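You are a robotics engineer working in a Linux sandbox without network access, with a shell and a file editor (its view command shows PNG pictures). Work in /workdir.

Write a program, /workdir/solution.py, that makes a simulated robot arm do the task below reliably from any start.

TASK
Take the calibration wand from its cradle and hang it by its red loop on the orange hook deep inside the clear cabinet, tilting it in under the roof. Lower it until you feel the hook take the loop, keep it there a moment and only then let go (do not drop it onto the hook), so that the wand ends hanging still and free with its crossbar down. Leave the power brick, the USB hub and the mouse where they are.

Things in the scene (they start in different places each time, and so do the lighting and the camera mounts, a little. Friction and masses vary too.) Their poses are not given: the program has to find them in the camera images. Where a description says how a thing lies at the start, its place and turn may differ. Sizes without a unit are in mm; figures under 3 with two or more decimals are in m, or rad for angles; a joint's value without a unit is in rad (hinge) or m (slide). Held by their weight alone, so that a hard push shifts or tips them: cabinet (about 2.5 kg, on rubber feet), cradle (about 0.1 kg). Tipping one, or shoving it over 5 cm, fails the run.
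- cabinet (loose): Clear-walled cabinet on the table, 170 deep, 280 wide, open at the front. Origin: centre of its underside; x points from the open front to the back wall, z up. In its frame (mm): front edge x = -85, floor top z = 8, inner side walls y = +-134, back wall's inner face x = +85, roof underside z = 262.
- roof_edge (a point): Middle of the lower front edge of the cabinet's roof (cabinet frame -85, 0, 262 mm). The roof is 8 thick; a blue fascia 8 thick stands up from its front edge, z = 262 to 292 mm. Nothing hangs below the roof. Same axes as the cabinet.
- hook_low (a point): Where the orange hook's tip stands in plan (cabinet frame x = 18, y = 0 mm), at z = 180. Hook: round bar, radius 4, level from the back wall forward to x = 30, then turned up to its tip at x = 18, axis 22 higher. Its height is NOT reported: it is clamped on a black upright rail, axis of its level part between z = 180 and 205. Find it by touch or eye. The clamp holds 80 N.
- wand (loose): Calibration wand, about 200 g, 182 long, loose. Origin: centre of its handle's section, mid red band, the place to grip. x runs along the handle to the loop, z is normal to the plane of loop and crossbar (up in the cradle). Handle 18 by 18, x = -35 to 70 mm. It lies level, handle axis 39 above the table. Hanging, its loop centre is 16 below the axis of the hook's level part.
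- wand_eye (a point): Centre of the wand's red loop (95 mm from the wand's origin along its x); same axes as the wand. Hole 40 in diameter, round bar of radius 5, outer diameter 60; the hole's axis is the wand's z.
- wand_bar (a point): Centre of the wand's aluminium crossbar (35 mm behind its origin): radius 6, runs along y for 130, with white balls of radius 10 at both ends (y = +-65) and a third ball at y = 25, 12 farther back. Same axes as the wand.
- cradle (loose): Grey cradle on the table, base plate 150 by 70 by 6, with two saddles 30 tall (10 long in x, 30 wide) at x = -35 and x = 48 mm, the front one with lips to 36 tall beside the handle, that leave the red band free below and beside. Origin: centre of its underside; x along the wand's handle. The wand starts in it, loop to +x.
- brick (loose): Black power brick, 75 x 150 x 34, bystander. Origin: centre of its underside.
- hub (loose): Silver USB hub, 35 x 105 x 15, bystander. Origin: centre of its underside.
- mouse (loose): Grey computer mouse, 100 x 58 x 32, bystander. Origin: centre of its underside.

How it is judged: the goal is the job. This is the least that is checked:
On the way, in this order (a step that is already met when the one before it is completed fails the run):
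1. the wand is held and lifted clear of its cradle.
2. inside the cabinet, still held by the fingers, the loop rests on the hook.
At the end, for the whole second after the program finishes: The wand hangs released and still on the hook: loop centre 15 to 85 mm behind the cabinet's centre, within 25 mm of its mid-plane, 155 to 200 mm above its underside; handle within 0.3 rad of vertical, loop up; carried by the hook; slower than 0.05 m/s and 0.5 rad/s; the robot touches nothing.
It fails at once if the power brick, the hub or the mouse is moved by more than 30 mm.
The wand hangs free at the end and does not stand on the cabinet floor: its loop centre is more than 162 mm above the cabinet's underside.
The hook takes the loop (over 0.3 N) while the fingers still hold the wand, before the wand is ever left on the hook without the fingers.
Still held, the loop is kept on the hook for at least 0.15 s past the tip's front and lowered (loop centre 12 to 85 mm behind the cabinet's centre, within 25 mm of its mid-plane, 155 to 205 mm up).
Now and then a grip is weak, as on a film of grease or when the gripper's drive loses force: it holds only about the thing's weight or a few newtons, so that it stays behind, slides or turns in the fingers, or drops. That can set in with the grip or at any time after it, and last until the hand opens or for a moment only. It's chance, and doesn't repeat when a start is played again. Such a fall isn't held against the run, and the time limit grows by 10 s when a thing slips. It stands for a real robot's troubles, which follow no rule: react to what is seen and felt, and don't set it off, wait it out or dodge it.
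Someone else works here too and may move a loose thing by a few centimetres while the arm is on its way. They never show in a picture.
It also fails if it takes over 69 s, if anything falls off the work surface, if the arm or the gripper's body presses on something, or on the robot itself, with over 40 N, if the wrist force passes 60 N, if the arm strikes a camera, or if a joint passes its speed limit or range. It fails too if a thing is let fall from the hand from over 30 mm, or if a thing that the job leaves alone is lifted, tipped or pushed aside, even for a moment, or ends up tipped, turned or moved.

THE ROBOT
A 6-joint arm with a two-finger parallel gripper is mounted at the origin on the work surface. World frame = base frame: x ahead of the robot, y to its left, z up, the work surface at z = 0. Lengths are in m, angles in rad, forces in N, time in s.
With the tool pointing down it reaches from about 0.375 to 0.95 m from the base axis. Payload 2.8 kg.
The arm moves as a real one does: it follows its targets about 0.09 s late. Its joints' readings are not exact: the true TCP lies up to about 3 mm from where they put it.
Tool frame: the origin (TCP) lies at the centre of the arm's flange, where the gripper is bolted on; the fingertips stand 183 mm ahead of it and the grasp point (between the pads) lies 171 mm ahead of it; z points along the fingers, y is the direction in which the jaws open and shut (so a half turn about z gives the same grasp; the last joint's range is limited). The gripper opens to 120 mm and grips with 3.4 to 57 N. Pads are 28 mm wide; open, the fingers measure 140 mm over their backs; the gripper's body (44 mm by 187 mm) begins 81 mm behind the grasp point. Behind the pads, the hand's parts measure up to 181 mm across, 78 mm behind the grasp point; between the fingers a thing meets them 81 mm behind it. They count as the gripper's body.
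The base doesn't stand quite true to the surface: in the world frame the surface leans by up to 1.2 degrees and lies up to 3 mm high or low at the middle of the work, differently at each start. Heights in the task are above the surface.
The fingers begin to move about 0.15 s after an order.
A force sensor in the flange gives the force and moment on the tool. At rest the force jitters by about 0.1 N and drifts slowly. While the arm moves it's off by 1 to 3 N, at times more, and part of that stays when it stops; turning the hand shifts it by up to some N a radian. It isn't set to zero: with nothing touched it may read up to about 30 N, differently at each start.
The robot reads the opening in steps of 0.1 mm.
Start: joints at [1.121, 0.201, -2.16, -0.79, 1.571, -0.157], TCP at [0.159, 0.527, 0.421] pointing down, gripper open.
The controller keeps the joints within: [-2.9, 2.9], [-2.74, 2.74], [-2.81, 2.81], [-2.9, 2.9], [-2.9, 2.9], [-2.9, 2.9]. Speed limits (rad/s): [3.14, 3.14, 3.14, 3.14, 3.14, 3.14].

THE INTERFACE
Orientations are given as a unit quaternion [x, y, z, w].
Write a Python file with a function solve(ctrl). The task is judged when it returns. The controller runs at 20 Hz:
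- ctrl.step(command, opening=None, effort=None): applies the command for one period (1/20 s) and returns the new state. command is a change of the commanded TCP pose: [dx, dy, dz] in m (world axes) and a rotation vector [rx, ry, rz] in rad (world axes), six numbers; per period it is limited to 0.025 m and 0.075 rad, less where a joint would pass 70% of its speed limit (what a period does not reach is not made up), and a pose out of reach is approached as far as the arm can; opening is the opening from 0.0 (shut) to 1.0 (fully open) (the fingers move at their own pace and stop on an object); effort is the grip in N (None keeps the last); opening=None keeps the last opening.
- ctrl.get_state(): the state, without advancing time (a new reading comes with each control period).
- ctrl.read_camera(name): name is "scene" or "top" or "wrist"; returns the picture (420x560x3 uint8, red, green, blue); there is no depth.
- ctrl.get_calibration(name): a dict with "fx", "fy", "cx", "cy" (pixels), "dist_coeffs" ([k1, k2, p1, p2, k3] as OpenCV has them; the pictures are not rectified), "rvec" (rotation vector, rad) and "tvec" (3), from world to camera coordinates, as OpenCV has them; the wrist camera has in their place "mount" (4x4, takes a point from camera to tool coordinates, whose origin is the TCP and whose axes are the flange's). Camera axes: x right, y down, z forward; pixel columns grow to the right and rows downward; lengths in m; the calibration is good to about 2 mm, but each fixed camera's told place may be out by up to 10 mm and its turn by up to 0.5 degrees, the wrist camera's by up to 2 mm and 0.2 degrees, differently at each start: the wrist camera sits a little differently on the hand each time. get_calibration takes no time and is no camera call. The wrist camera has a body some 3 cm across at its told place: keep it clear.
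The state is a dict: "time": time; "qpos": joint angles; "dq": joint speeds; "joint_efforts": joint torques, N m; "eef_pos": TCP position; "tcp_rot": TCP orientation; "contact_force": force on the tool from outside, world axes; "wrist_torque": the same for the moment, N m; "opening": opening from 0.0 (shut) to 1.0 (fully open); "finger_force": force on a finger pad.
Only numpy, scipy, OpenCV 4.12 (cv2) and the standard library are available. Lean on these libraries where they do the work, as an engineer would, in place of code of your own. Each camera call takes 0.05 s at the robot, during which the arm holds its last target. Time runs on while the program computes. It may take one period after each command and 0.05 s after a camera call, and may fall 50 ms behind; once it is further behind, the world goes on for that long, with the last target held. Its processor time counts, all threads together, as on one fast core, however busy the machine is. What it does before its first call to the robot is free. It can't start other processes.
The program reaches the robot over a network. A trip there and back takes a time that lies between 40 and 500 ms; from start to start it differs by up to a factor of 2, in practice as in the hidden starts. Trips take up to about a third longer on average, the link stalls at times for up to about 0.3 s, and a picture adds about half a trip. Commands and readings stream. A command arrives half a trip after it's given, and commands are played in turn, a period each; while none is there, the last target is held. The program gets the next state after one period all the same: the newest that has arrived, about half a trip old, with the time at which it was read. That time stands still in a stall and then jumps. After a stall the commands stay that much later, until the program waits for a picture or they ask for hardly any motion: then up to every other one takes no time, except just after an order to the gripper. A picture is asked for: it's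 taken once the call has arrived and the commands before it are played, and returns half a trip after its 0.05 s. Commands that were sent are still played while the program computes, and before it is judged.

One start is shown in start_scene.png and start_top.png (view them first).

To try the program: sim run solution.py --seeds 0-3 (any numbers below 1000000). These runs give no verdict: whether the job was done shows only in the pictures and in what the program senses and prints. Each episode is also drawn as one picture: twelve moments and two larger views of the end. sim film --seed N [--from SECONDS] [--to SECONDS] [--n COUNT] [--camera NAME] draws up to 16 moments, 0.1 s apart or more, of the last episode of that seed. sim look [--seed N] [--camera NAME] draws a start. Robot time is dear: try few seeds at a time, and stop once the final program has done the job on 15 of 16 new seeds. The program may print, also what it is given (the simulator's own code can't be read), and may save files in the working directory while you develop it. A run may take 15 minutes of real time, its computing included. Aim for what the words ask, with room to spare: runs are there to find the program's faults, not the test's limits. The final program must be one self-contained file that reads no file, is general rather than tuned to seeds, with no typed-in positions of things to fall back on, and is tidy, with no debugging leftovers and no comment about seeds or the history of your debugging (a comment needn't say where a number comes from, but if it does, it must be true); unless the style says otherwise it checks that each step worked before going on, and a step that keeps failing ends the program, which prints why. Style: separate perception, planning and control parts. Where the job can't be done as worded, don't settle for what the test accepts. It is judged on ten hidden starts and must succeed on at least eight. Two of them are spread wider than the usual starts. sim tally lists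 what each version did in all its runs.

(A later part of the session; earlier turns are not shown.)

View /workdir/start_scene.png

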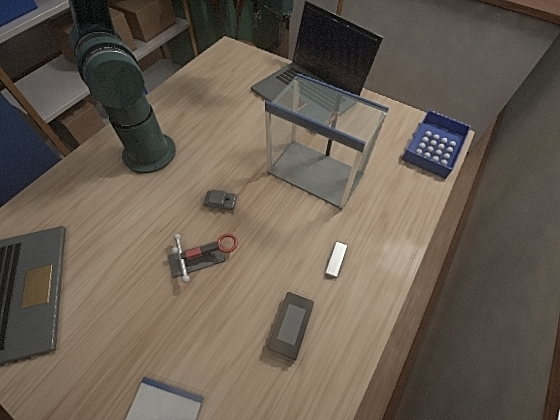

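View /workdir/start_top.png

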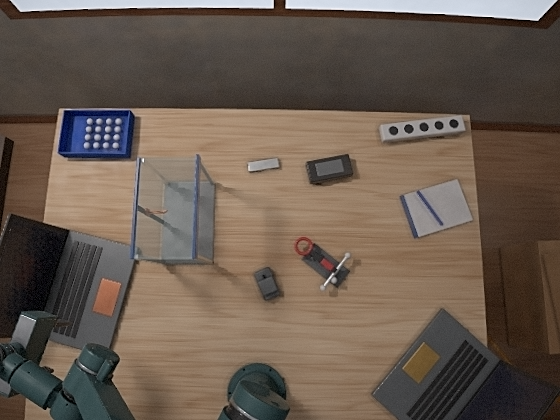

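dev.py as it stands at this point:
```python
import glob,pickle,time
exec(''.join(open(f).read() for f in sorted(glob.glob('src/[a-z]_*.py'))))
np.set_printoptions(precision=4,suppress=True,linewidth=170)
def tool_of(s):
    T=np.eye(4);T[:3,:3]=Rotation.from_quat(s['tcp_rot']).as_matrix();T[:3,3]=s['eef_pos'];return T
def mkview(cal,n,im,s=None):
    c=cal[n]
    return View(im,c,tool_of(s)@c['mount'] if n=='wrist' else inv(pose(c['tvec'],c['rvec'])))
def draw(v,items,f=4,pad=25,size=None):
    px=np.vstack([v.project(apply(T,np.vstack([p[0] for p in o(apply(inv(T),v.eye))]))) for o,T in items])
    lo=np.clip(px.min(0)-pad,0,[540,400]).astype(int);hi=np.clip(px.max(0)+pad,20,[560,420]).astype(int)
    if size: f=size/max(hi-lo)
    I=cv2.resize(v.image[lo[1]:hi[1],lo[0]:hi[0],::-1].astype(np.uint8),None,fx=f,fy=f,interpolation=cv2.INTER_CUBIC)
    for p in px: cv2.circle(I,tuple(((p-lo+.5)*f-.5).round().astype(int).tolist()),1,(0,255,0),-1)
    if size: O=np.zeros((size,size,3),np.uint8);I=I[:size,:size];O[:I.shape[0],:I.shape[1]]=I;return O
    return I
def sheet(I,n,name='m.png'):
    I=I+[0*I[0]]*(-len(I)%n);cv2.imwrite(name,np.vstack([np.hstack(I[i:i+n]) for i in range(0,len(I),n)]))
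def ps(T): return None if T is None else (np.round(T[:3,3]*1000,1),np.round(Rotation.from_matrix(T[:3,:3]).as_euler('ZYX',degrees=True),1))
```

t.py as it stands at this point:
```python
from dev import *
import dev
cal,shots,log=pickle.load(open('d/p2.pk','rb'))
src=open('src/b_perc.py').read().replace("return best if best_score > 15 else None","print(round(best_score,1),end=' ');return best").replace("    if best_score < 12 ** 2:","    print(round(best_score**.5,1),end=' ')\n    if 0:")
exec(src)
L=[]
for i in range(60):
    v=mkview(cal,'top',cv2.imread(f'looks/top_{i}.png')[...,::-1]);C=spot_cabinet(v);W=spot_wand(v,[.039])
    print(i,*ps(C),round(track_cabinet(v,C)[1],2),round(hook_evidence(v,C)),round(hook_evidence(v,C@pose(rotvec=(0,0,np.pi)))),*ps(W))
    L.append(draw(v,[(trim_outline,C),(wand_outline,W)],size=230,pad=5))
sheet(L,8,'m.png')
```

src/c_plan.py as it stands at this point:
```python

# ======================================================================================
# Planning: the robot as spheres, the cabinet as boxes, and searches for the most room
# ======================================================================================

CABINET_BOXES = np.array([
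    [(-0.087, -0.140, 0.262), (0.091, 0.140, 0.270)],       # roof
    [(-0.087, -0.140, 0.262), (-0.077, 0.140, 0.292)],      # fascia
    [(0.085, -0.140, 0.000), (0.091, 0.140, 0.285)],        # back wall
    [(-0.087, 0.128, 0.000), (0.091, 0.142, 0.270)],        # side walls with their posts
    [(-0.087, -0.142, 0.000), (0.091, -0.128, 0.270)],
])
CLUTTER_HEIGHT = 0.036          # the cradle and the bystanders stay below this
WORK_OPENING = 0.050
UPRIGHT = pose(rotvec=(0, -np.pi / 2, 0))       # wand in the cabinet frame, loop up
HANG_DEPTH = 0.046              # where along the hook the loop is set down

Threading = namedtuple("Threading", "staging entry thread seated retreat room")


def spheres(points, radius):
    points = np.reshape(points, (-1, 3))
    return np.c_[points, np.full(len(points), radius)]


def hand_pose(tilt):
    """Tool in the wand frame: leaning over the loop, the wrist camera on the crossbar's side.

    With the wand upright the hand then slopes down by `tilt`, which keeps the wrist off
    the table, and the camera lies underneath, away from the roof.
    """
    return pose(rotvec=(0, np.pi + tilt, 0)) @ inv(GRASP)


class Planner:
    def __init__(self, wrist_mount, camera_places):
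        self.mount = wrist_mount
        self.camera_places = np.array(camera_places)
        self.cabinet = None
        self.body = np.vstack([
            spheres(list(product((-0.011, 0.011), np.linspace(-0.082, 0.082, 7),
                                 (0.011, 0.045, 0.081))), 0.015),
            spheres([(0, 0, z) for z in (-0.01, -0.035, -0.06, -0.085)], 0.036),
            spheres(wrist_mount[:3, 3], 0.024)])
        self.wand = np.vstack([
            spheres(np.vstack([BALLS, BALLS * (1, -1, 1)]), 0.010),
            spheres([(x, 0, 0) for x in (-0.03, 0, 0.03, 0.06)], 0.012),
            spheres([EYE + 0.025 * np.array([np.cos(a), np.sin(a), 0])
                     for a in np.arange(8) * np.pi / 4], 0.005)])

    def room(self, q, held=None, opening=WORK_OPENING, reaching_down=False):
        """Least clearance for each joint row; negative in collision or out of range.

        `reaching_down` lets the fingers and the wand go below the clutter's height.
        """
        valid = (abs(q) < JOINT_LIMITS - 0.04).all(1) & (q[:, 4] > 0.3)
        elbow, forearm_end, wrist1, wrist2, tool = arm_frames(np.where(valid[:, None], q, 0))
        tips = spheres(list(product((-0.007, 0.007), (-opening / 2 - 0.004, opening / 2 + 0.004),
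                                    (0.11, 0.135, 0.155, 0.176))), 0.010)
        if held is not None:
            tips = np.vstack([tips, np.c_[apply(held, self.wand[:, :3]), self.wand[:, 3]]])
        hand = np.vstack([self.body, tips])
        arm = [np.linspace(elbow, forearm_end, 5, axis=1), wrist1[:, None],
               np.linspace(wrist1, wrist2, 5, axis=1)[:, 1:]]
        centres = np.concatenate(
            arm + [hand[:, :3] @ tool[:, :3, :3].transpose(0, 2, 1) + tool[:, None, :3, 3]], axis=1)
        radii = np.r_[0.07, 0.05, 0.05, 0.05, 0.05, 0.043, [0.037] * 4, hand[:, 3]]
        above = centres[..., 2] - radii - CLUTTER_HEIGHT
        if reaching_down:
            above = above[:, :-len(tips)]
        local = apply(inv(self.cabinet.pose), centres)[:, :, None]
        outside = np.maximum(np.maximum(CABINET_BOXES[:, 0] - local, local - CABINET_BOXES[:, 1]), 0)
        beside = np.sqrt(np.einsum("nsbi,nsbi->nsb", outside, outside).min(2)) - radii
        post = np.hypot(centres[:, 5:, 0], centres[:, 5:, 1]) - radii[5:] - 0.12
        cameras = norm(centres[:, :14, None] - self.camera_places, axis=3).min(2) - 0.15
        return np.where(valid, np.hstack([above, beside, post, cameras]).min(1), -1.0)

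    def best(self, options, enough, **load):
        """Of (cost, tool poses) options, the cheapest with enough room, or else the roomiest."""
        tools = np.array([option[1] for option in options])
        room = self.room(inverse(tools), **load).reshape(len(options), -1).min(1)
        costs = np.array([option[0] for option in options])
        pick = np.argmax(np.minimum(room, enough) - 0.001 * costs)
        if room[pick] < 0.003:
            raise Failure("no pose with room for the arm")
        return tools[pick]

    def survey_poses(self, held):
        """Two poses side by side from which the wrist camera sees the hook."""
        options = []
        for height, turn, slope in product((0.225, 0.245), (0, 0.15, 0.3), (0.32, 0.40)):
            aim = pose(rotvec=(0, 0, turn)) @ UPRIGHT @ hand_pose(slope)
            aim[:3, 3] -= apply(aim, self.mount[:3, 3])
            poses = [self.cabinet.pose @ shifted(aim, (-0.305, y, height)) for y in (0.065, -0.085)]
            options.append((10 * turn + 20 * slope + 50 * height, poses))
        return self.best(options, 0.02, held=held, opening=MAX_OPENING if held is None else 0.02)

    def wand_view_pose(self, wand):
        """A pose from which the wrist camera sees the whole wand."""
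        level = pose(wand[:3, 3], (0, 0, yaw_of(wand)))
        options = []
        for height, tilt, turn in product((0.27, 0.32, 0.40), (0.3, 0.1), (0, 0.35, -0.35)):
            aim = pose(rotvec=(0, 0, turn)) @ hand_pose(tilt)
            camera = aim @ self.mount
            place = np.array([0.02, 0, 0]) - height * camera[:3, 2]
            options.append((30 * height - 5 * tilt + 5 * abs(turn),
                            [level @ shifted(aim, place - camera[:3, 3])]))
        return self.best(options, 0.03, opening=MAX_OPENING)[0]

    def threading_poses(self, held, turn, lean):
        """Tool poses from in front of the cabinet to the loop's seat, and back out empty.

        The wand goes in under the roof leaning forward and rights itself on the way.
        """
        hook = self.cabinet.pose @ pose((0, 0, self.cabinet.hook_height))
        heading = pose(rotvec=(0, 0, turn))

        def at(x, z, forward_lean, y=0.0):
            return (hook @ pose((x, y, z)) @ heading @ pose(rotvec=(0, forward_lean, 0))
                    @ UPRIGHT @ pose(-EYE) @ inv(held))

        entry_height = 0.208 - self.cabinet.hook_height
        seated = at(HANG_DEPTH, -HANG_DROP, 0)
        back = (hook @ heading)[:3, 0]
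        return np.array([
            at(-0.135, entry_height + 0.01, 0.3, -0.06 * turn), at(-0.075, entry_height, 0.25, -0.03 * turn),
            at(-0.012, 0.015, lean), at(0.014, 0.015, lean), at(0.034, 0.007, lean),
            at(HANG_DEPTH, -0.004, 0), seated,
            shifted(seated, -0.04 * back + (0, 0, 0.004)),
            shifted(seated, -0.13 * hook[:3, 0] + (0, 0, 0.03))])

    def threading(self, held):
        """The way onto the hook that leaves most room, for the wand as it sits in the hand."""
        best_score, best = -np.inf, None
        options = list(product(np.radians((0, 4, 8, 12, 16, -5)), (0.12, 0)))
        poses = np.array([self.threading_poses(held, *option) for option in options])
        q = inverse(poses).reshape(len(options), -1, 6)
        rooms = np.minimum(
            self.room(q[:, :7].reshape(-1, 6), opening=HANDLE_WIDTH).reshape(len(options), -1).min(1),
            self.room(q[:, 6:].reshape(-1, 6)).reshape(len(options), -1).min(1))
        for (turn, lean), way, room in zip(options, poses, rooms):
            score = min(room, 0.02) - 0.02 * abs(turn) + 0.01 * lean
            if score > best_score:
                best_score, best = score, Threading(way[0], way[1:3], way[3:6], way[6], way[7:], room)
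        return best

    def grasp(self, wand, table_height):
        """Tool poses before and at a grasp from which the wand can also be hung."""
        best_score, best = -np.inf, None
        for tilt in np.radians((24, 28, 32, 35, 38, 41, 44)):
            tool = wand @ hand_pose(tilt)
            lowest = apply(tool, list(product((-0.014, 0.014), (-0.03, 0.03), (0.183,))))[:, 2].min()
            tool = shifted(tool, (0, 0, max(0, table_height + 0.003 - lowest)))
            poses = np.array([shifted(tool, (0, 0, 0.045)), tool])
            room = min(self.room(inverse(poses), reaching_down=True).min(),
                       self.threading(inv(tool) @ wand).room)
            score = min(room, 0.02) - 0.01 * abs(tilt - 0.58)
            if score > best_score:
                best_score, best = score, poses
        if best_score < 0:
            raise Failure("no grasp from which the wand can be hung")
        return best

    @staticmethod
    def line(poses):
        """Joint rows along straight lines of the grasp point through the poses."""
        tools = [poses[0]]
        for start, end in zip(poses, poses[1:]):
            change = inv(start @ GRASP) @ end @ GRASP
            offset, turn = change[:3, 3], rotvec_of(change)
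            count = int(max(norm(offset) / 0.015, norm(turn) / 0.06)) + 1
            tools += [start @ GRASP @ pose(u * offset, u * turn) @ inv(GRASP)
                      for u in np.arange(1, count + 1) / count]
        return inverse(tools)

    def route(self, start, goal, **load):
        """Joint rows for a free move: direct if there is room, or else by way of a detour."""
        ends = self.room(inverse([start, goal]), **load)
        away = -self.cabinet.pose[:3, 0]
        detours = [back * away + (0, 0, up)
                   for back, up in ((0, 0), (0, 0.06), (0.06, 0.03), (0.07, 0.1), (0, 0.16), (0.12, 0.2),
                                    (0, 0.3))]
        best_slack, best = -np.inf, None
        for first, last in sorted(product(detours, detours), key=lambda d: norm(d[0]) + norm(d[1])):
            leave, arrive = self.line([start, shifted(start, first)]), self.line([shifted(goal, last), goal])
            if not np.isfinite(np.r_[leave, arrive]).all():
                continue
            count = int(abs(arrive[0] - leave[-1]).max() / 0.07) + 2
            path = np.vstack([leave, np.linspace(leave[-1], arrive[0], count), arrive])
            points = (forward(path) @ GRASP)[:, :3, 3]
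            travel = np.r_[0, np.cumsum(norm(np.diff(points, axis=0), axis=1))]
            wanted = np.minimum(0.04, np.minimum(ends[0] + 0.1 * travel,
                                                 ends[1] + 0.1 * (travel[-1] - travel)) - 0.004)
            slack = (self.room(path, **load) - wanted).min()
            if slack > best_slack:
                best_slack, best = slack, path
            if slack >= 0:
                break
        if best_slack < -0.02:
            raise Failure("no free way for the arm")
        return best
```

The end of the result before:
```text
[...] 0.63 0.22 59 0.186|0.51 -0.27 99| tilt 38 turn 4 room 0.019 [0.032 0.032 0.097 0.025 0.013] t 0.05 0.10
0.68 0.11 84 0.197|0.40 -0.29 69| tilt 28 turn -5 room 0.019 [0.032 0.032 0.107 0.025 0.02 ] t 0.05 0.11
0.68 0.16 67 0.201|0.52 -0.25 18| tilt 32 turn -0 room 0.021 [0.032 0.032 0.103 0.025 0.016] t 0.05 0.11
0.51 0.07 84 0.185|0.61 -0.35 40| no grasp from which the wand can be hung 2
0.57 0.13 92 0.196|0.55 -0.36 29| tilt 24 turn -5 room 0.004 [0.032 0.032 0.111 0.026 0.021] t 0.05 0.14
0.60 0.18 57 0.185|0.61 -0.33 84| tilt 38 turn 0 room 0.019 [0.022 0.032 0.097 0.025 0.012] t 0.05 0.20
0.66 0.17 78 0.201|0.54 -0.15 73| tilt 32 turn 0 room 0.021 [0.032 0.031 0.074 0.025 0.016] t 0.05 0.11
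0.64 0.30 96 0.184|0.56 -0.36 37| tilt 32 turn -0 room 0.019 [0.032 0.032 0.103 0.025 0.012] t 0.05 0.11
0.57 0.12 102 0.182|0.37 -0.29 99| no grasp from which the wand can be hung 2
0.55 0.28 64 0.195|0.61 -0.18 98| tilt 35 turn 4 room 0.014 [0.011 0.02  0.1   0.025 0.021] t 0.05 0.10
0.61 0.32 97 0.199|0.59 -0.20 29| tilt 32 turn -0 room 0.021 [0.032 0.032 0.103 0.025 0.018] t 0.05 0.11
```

```bash
cd /workdir; python3 - <<'E'
s=open('src/c_plan.py').read()
s=s.replace("0.043, [0.037] * 4","0.040, [0.034] * 4").replace("(-0.01, -0.035, -0.06, -0.085)], 0.036","(-0.01, -0.035, -0.06, -0.085)], 0.034").replace("spheres(wrist_mount[:3, 3], 0.024)","spheres(wrist_mount[:3, 3], 0.020)")
s=s.replace("above = centres[..., 2] - radii - CLUTTER_HEIGHT","above = centres[..., 2] - radii - CLUTTER_HEIGHT - self.cabinet.pose[2, 3]").replace("CLUTTER_HEIGHT = 0.036 ","CLUTTER_HEIGHT = 0.036 ")
open('src/c_plan.py','w').write(s)
E
cat > f2.py <<'E'
from dev import *
import c_dummy if False else None
E
cat > f2.py <<'E'
from dev import *
cal,shots,log=pickle.load(open('d/p2.pk','rb'))
P=Planner(cal['wrist']['mount'],[inv(pose(cal[n]['tvec'],cal[n]['rvec']))[:3,3] for n in('top','scene')])
for cx,cy,cyaw,h in [(.63,.11,98,.194),(.63,.11,98,.18),(.63,.11,98,.205),(.56,.08,92,.19),(.57,.1,108,.19),(.57,.3,55,.18)]:
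    P.cabinet=Cabinet(pose((cx,cy,0),(0,0,np.radians(cyaw))),h);print(cx,cy,cyaw,h)
    for tilt in (16,20,24,28,32,36,40,44):
        held=inv(hand_pose(np.radians(tilt)));o=[]
        for d in (-24,-20,-16,-12,-8,-4,0,4,8,12,16,20):
            r=P.room(inverse(P.threading_poses(held,np.radians(d),0)),opening=.03);o.append('%4.0f:%d'%(max(-99,r.min()*1000),r.argmin()))
        print(tilt,*o)
E
python3 f2.py
```

```text
0.63 0.11 98 0.194
16  -99:3  -15:4  -11:7  -10:6  -10:6  -10:6  -10:6  -10:6  -10:6  -10:6  -11:7  -15:4
20  -15:3  -15:4  -11:7    1:7   -0:6   -7:6   -8:6   -0:6    2:6    1:7  -11:7  -15:4
24  -15:3  -15:4  -10:7    1:7   -5:6   -4:6  -16:6   -9:6   -1:6    1:7  -10:7  -15:4
28  -15:3  -15:7   -9:7   -3:6   -9:5  -11:5  -16:6  -17:6   -8:6   -3:6   -9:7  -15:7
32  -15:3  -15:7  -14:5  -10:5  -11:5  -19:6  -16:6  -21:6  -13:6  -12:6  -11:6  -15:7
36  -15:3  -16:6  -21:5  -18:5  -13:5  -25:6  -25:5  -23:6  -22:6  -20:6  -16:6  -15:7
40  -19:5  -21:5  -29:6  -26:5  -24:5  -26:6  -34:5  -33:6  -29:6  -23:6  -21:6  -24:6
44  -20:5  -24:4  -34:5  -34:5  -33:5  -31:5  -34:6  -34:6  -29:6  -30:6  -32:6  -34:6
0.63 0.11 98 0.18
16  -99:3  -24:6  -24:6  -24:6  -24:6  -24:6  -24:6  -24:6  -24:6  -24:6  -24:6  -24:6
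20  -15:3  -15:4  -12:6  -12:6  -12:6  -12:6  -12:6  -12:6  -12:6  -12:6  -12:6  -15:4
24  -15:3  -15:4  -10:7   -0:6   -5:5   -5:6  -17:6  -14:6   -9:6   -4:6  -10:7  -15:4
28  -15:3  -15:7   -9:7   -3:5   -9:6  -11:6  -17:6  -24:6  -18:6  -11:6   -9:7  -15:7
32  -15:3  -15:7  -14:5  -10:6  -11:6  -19:6  -16:5  -29:6  -25:6  -16:6  -14:6  -15:6
36  -15:3  -16:5  -21:5  -18:6  -12:5  -25:6  -25:5  -23:5  -28:6  -22:6  -23:6  -24:6
40  -19:5  -21:6  -29:5  -26:6  -19:5  -26:5  -34:6  -33:5  -32:6  -32:6  -31:6  -26:6
44  -20:5  -24:4  -34:5  -34:5  -27:5  -31:5  -34:5  -34:5  -34:6  -34:6  -32:6  -34:5
0.63 0.11 98 0.205
16  -99:3  -15:4  -11:7    1:5    1:6   -3:6    1:6    1:6    1:6    1:6  -11:7  -15:4
20  -15:3  -15:4  -11:7    1:7   -0:5   -7:6   -4:6    6:6   11:5    1:7  -11:7  -15:4
24  -15:3  -15:4  -10:7    1:7   -5:6   -3:6  -11:6   -2:6    5:6    1:7  -10:7  -15:4
28  -15:3  -15:7   -9:7   -3:5   -9:5  -11:5  -12:6   -8:6   -3:6   -1:6   -9:7  -15:7
32  -15:3  -15:7  -14:6  -10:5  -11:6  -19:6  -16:6  -14:6  -11:6   -8:6   -8:7  -15:7
36  -15:3  -16:5  -21:6  -18:5  -15:5  -24:6  -25:6  -22:6  -17:6  -12:6  -12:6  -15:7
40  -19:5  -21:5  -29:5  -26:5  -24:5  -24:6  -34:6  -26:6  -19:6  -20:6  -21:6  -23:6
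44  -29:5  -27:5  -34:5  -34:5  -33:6  -31:5  -31:6  -29:6  -29:6  -29:6  -26:6  -23:5
0.56 0.08 92 0.19
16  -99:3  -99:5  -14:6  -14:6  -14:6  -14:6  -14:6  -14:6  -14:6  -14:6  -14:6  -15:4
20  -15:3  -15:4  -11:7   -2:6   -2:6   -4:6   -8:6   -2:6   -2:6   -2:6  -11:7  -15:4
24  -15:3  -15:4  -10:7    1:7   -3:5   -2:6  -14:6  -11:6   -4:6    1:7  -10:7  -15:4
28  -15:3  -15:7   -9:7   -2:6   -6:5   -9:6  -12:6  -20:6  -12:6   -4:6   -9:7  -15:7
32  -15:3  -15:7  -12:5   -9:5   -8:6  -16:5  -14:5  -23:6  -18:6  -11:6  -11:6  -15:7
36  -15:3  -15:7  -19:5  -16:5  -11:6  -22:6  -22:6  -21:6  -21:6  -20:6  -19:6  -17:6
40  -18:6  -20:5  -27:6  -24:6  -19:5  -24:6  -31:5  -29:6  -29:6  -27:6  -23:6  -22:6
44  -20:5  -24:5  -34:5  -32:5  -30:5  -28:5  -34:5  -34:6  -34:6  -28:6  -29:6  -31:6
0.57 0.1 108 0.19
16  -15:4  -15:4  -14:6  -22:6  -14:6  -14:6  -14:6  -14:6  -14:6  -14:6  -14:6  -15:4
20  -15:3  -15:4  -19:6  -16:6  -22:6  -12:6   -4:6   -2:6   -2:6   -2:6  -11:7  -15:4
24  -15:3  -20:6  -14:6  -26:6  -20:6  -16:6   -9:6   -6:6   -4:6   -3:6  -10:7  -15:4
28  -15:3  -26:5  -21:5  -28:6  -30:5  -25:6  -20:6  -17:6  -14:6  -12:6  -11:6  -15:7
32  -16:4  -30:5  -29:6  -23:5  -34:5  -34:6  -31:6  -25:6  -21:6  -17:6  -14:6  -15:7
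36  -19:6  -31:4  -34:5  -33:5  -29:5  -32:6  -29:6  -24:6  -20:6  -21:6  -22:6  -24:6
40  -21:4  -32:4  -34:4  -34:5  -34:5  -34:5  -33:5  -32:5  -31:6  -32:6  -33:6  -34:6
44  -30:4  -34:5  -34:6  -34:4  -33:6  -32:6  -34:6  -34:6  -34:6  -34:6  -32:6  -29:6
0.57 0.3 55 0.18
16  -99:0  -99:0  -99:0  -99:0  -99:0  -99:0  -99:2  -99:8  -99:6  -99:6  -99:6  -99:6
20  -99:0  -99:0  -99:0  -99:0  -99:0  -99:2  -99:8  -99:6  -99:6  -99:6  -89:6  -75:6
24  -99:0  -99:0  -99:0  -99:0  -99:5  -99:8  -93:6  -88:6  -81:6  -72:6  -61:6  -47:6
28  -99:0  -99:0  -99:0  -99:4  -99:8  -74:6  -70:6  -64:6  -56:6  -47:6  -36:6  -21:6
32  -99:0  -99:2  -99:2  -99:5  -56:6  -52:6  -47:6  -40:6  -32:6  -23:6  -11:6  -15:7
36  -99:1  -99:2  -99:3  -37:6  -34:6  -29:6  -24:6  -17:6   -9:6    0:6  -11:7  -15:7
40  -99:1  -99:2  -99:4  -15:6  -12:6   -7:6   -2:6    5:6   12:7    1:7   -9:7  -15:7
44  -99:2  -99:2  -99:5    2:5    3:5    4:4    4:4    4:4    3:5    2:5  -11:7  -15:7
```

```bash
cd /workdir; cat > f2.py <<'E'
from dev import *
import dev
dev.HANG_DEPTH=.038
cal,shots,log=pickle.load(open('d/p2.pk','rb'))
P=Planner(cal['wrist']['mount'],[inv(pose(cal[n]['tvec'],cal[n]['rvec']))[:3,3] for n in('top','scene')])
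for cx,cy,cyaw in [(.63,.11,98),(.56,.08,92),(.62,.15,92),(.62,.08,86),(.57,.1,108),(.68,.06,105),(.57,.3,55),(.6,.28,63)]:
  for h in(.18,.192,.205):
    P.cabinet=Cabinet(pose((cx,cy,0),(0,0,np.radians(cyaw))),h);print(cx,cy,cyaw,h,end=' | ')
    for up in(0,1):
      for deep in (0,.007):
        o=[]
        for tilt,sx,d in product((8,12,16,18,20,22,24,26,28,32,36,40,44),(-.006,0,.008),(-12,-10,-8,-4,0,4,8,10,12)):
            held=inv(pose((sx,0,0))@hand_pose(np.radians(tilt))@pose((0,0,-deep),(0,0,np.pi*up)))
            r=P.room(inverse(P.threading_poses(held,np.radians(d),0)),opening=.03);o.append((round(r.min()*1000),-abs(d),tilt,sx,d))
        b=max(o);print(b[0],b[2:],end=' | ')
    print()
E
python3 f2.py
cat > t.py <<'E'
from dev import *
cal,shots,log=pickle.load(open('d/p2.pk','rb'))
V=[mkview(cal,'wrist',s[1]['wrist'],s[0]) for s in shots]
C=pose((.6195,.112,.002),(0,0,np.radians(69)))
def posts(eye): return [box_outline(((x,y,.008),(x+.012,y+.012,.262)),eye,ANY,.008) for x in(-.085,.073) for y in(-.14,.128)]+[box_outline(((-.085,-.14,0.002),(.091,.14,.008)),eye,ANY,.008)]
C,s=fit_outline(V[3:],posts,C,(.01,.01,.005,.01,.01,.02),(12,8,5,3,2));print(ps(C),s)
sheet([draw(v,[(posts,C),(trim_outline,C)],size=950,pad=300) for v in V[3:]],2)
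E
python3 t.py
```

View /workdir/m.png

```text
0.63 0.11 98 0.18 | 4 (24, 0.008, 10) | 8 (24, 0.008, 8) | 22 (12, 0.008, 0) | 25 (12, 0.008, 0) | 
0.63 0.11 98 0.192 | 12 (22, 0.008, 8) | 13 (24, 0.008, 8) | 22 (12, 0, 0) | 28 (12, 0, 0) | 
0.63 0.11 98 0.205 | 18 (20, 0.008, 4) | 22 (20, 0.008, 4) | 21 (12, -0.006, 0) | 21 (12, -0.006, 0) | 
0.56 0.08 92 0.18 | 5 (24, 0.008, -10) | 8 (24, 0.008, 8) | 22 (12, 0.008, 0) | 25 (12, 0.008, 0) | 
0.56 0.08 92 0.192 | 12 (22, 0.008, 8) | 13 (24, 0.008, 8) | 22 (12, 0, 0) | 28 (12, 0, 0) | 
0.56 0.08 92 0.205 | 17 (20, 0.008, 4) | 22 (20, 0.008, 4) | 21 (12, -0.006, 0) | 21 (12, -0.006, 0) | 
0.62 0.15 92 0.18 | 16 (28, 0.008, -4) | 20 (28, 0.008, 0) | 23 (12, 0.008, 0) | 25 (12, 0.008, 0) | 
0.62 0.15 92 0.192 | 20 (24, 0.008, -4) | 22 (24, 0.008, 0) | 27 (12, 0, 0) | 28 (12, 0, 0) | 
0.62 0.15 92 0.205 | 22 (22, 0.008, -4) | 23 (24, 0.008, 0) | 21 (12, -0.006, 0) | 21 (12, -0.006, 0) | 
0.62 0.08 86 0.18 | 14 (28, 0.008, 0) | 18 (28, 0.008, 0) | 23 (12, 0.008, 0) | 25 (12, 0.008, 0) | 
0.62 0.08 86 0.192 | 19 (24, 0.008, -4) | 22 (24, 0.008, -4) | 31 (8, 0.008, 0) | 28 (12, 0, 0) | 
0.62 0.08 86 0.205 | 21 (22, 0.008, -4) | 22 (24, 0.008, -4) | 31 (8, -0.006, 0) | 21 (12, -0.006, 0) | 
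0.57 0.1 108 0.18 | 4 (24, 0.008, 8) | 10 (24, 0.008, 8) | 11 (18, 0.008, 4) | 17 (16, 0.008, 0) | 
0.57 0.1 108 0.192 | 10 (22, 0.008, 8) | 15 (22, 0.008, 4) | 14 (12, 0.008, -8) | 17 (16, 0, 0) | 
0.57 0.1 108 0.205 | 16 (20, 0.008, 4) | 22 (20, 0.008, 4) | 14 (12, 0, -8) | 10 (16, -0.006, 0) | 
0.68 0.06 105 0.18 | 5 (24, 0.008, 8) | 10 (24, 0.008, 8) | 16 (12, 0.008, -4) | 20 (16, 0.008, 4) | 
0.68 0.06 105 0.192 | 11 (22, 0.008, 8) | 15 (22, 0.008, 4) | 20 (12, 0.008, -4) | 21 (16, -0.006, 4) | 
0.68 0.06 105 0.205 | 16 (20, 0.008, 4) | 22 (20, 0.008, 4) | 20 (12, -0.006, -4) | 13 (12, 0, -8) | 
0.57 0.3 55 0.18 | 13 (40, 0.008, 4) | 13 (40, 0.008, 4) | -7 (36, -0.006, 12) | -11 (36, -0.006, 8) | 
0.57 0.3 55 0.192 | 12 (40, -0.006, 4) | 15 (40, -0.006, 4) | -16 (32, -0.006, 12) | -17 (32, -0.006, 10) | 
0.57 0.3 55 0.205 | 11 (36, 0, 8) | 12 (36, 0, 4) | -19 (40, -0.006, 0) | -19 (44, 0.008, 0) | 
0.6 0.28 63 0.18 | 14 (40, 0, 0) | 20 (36, 0.008, 4) | -2 (32, -0.006, 10) | -5 (32, -0.006, 8) | 
0.6 0.28 63 0.192 | 18 (36, 0, 4) | 22 (36, 0, 4) | -7 (28, -0.006, 12) | -11 (28, -0.006, 10) | 
0.6 0.28 63 0.205 | 17 (36, -0.006, 4) | 19 (32, 0.008, 4) | -17 (26, -0.006, 10) | -12 (24, -0.006, 12) | 
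(array([613.8, 113.9,  -1.5]), array([69.6, -0.1,  0.3])) 0.5539772727272727
```

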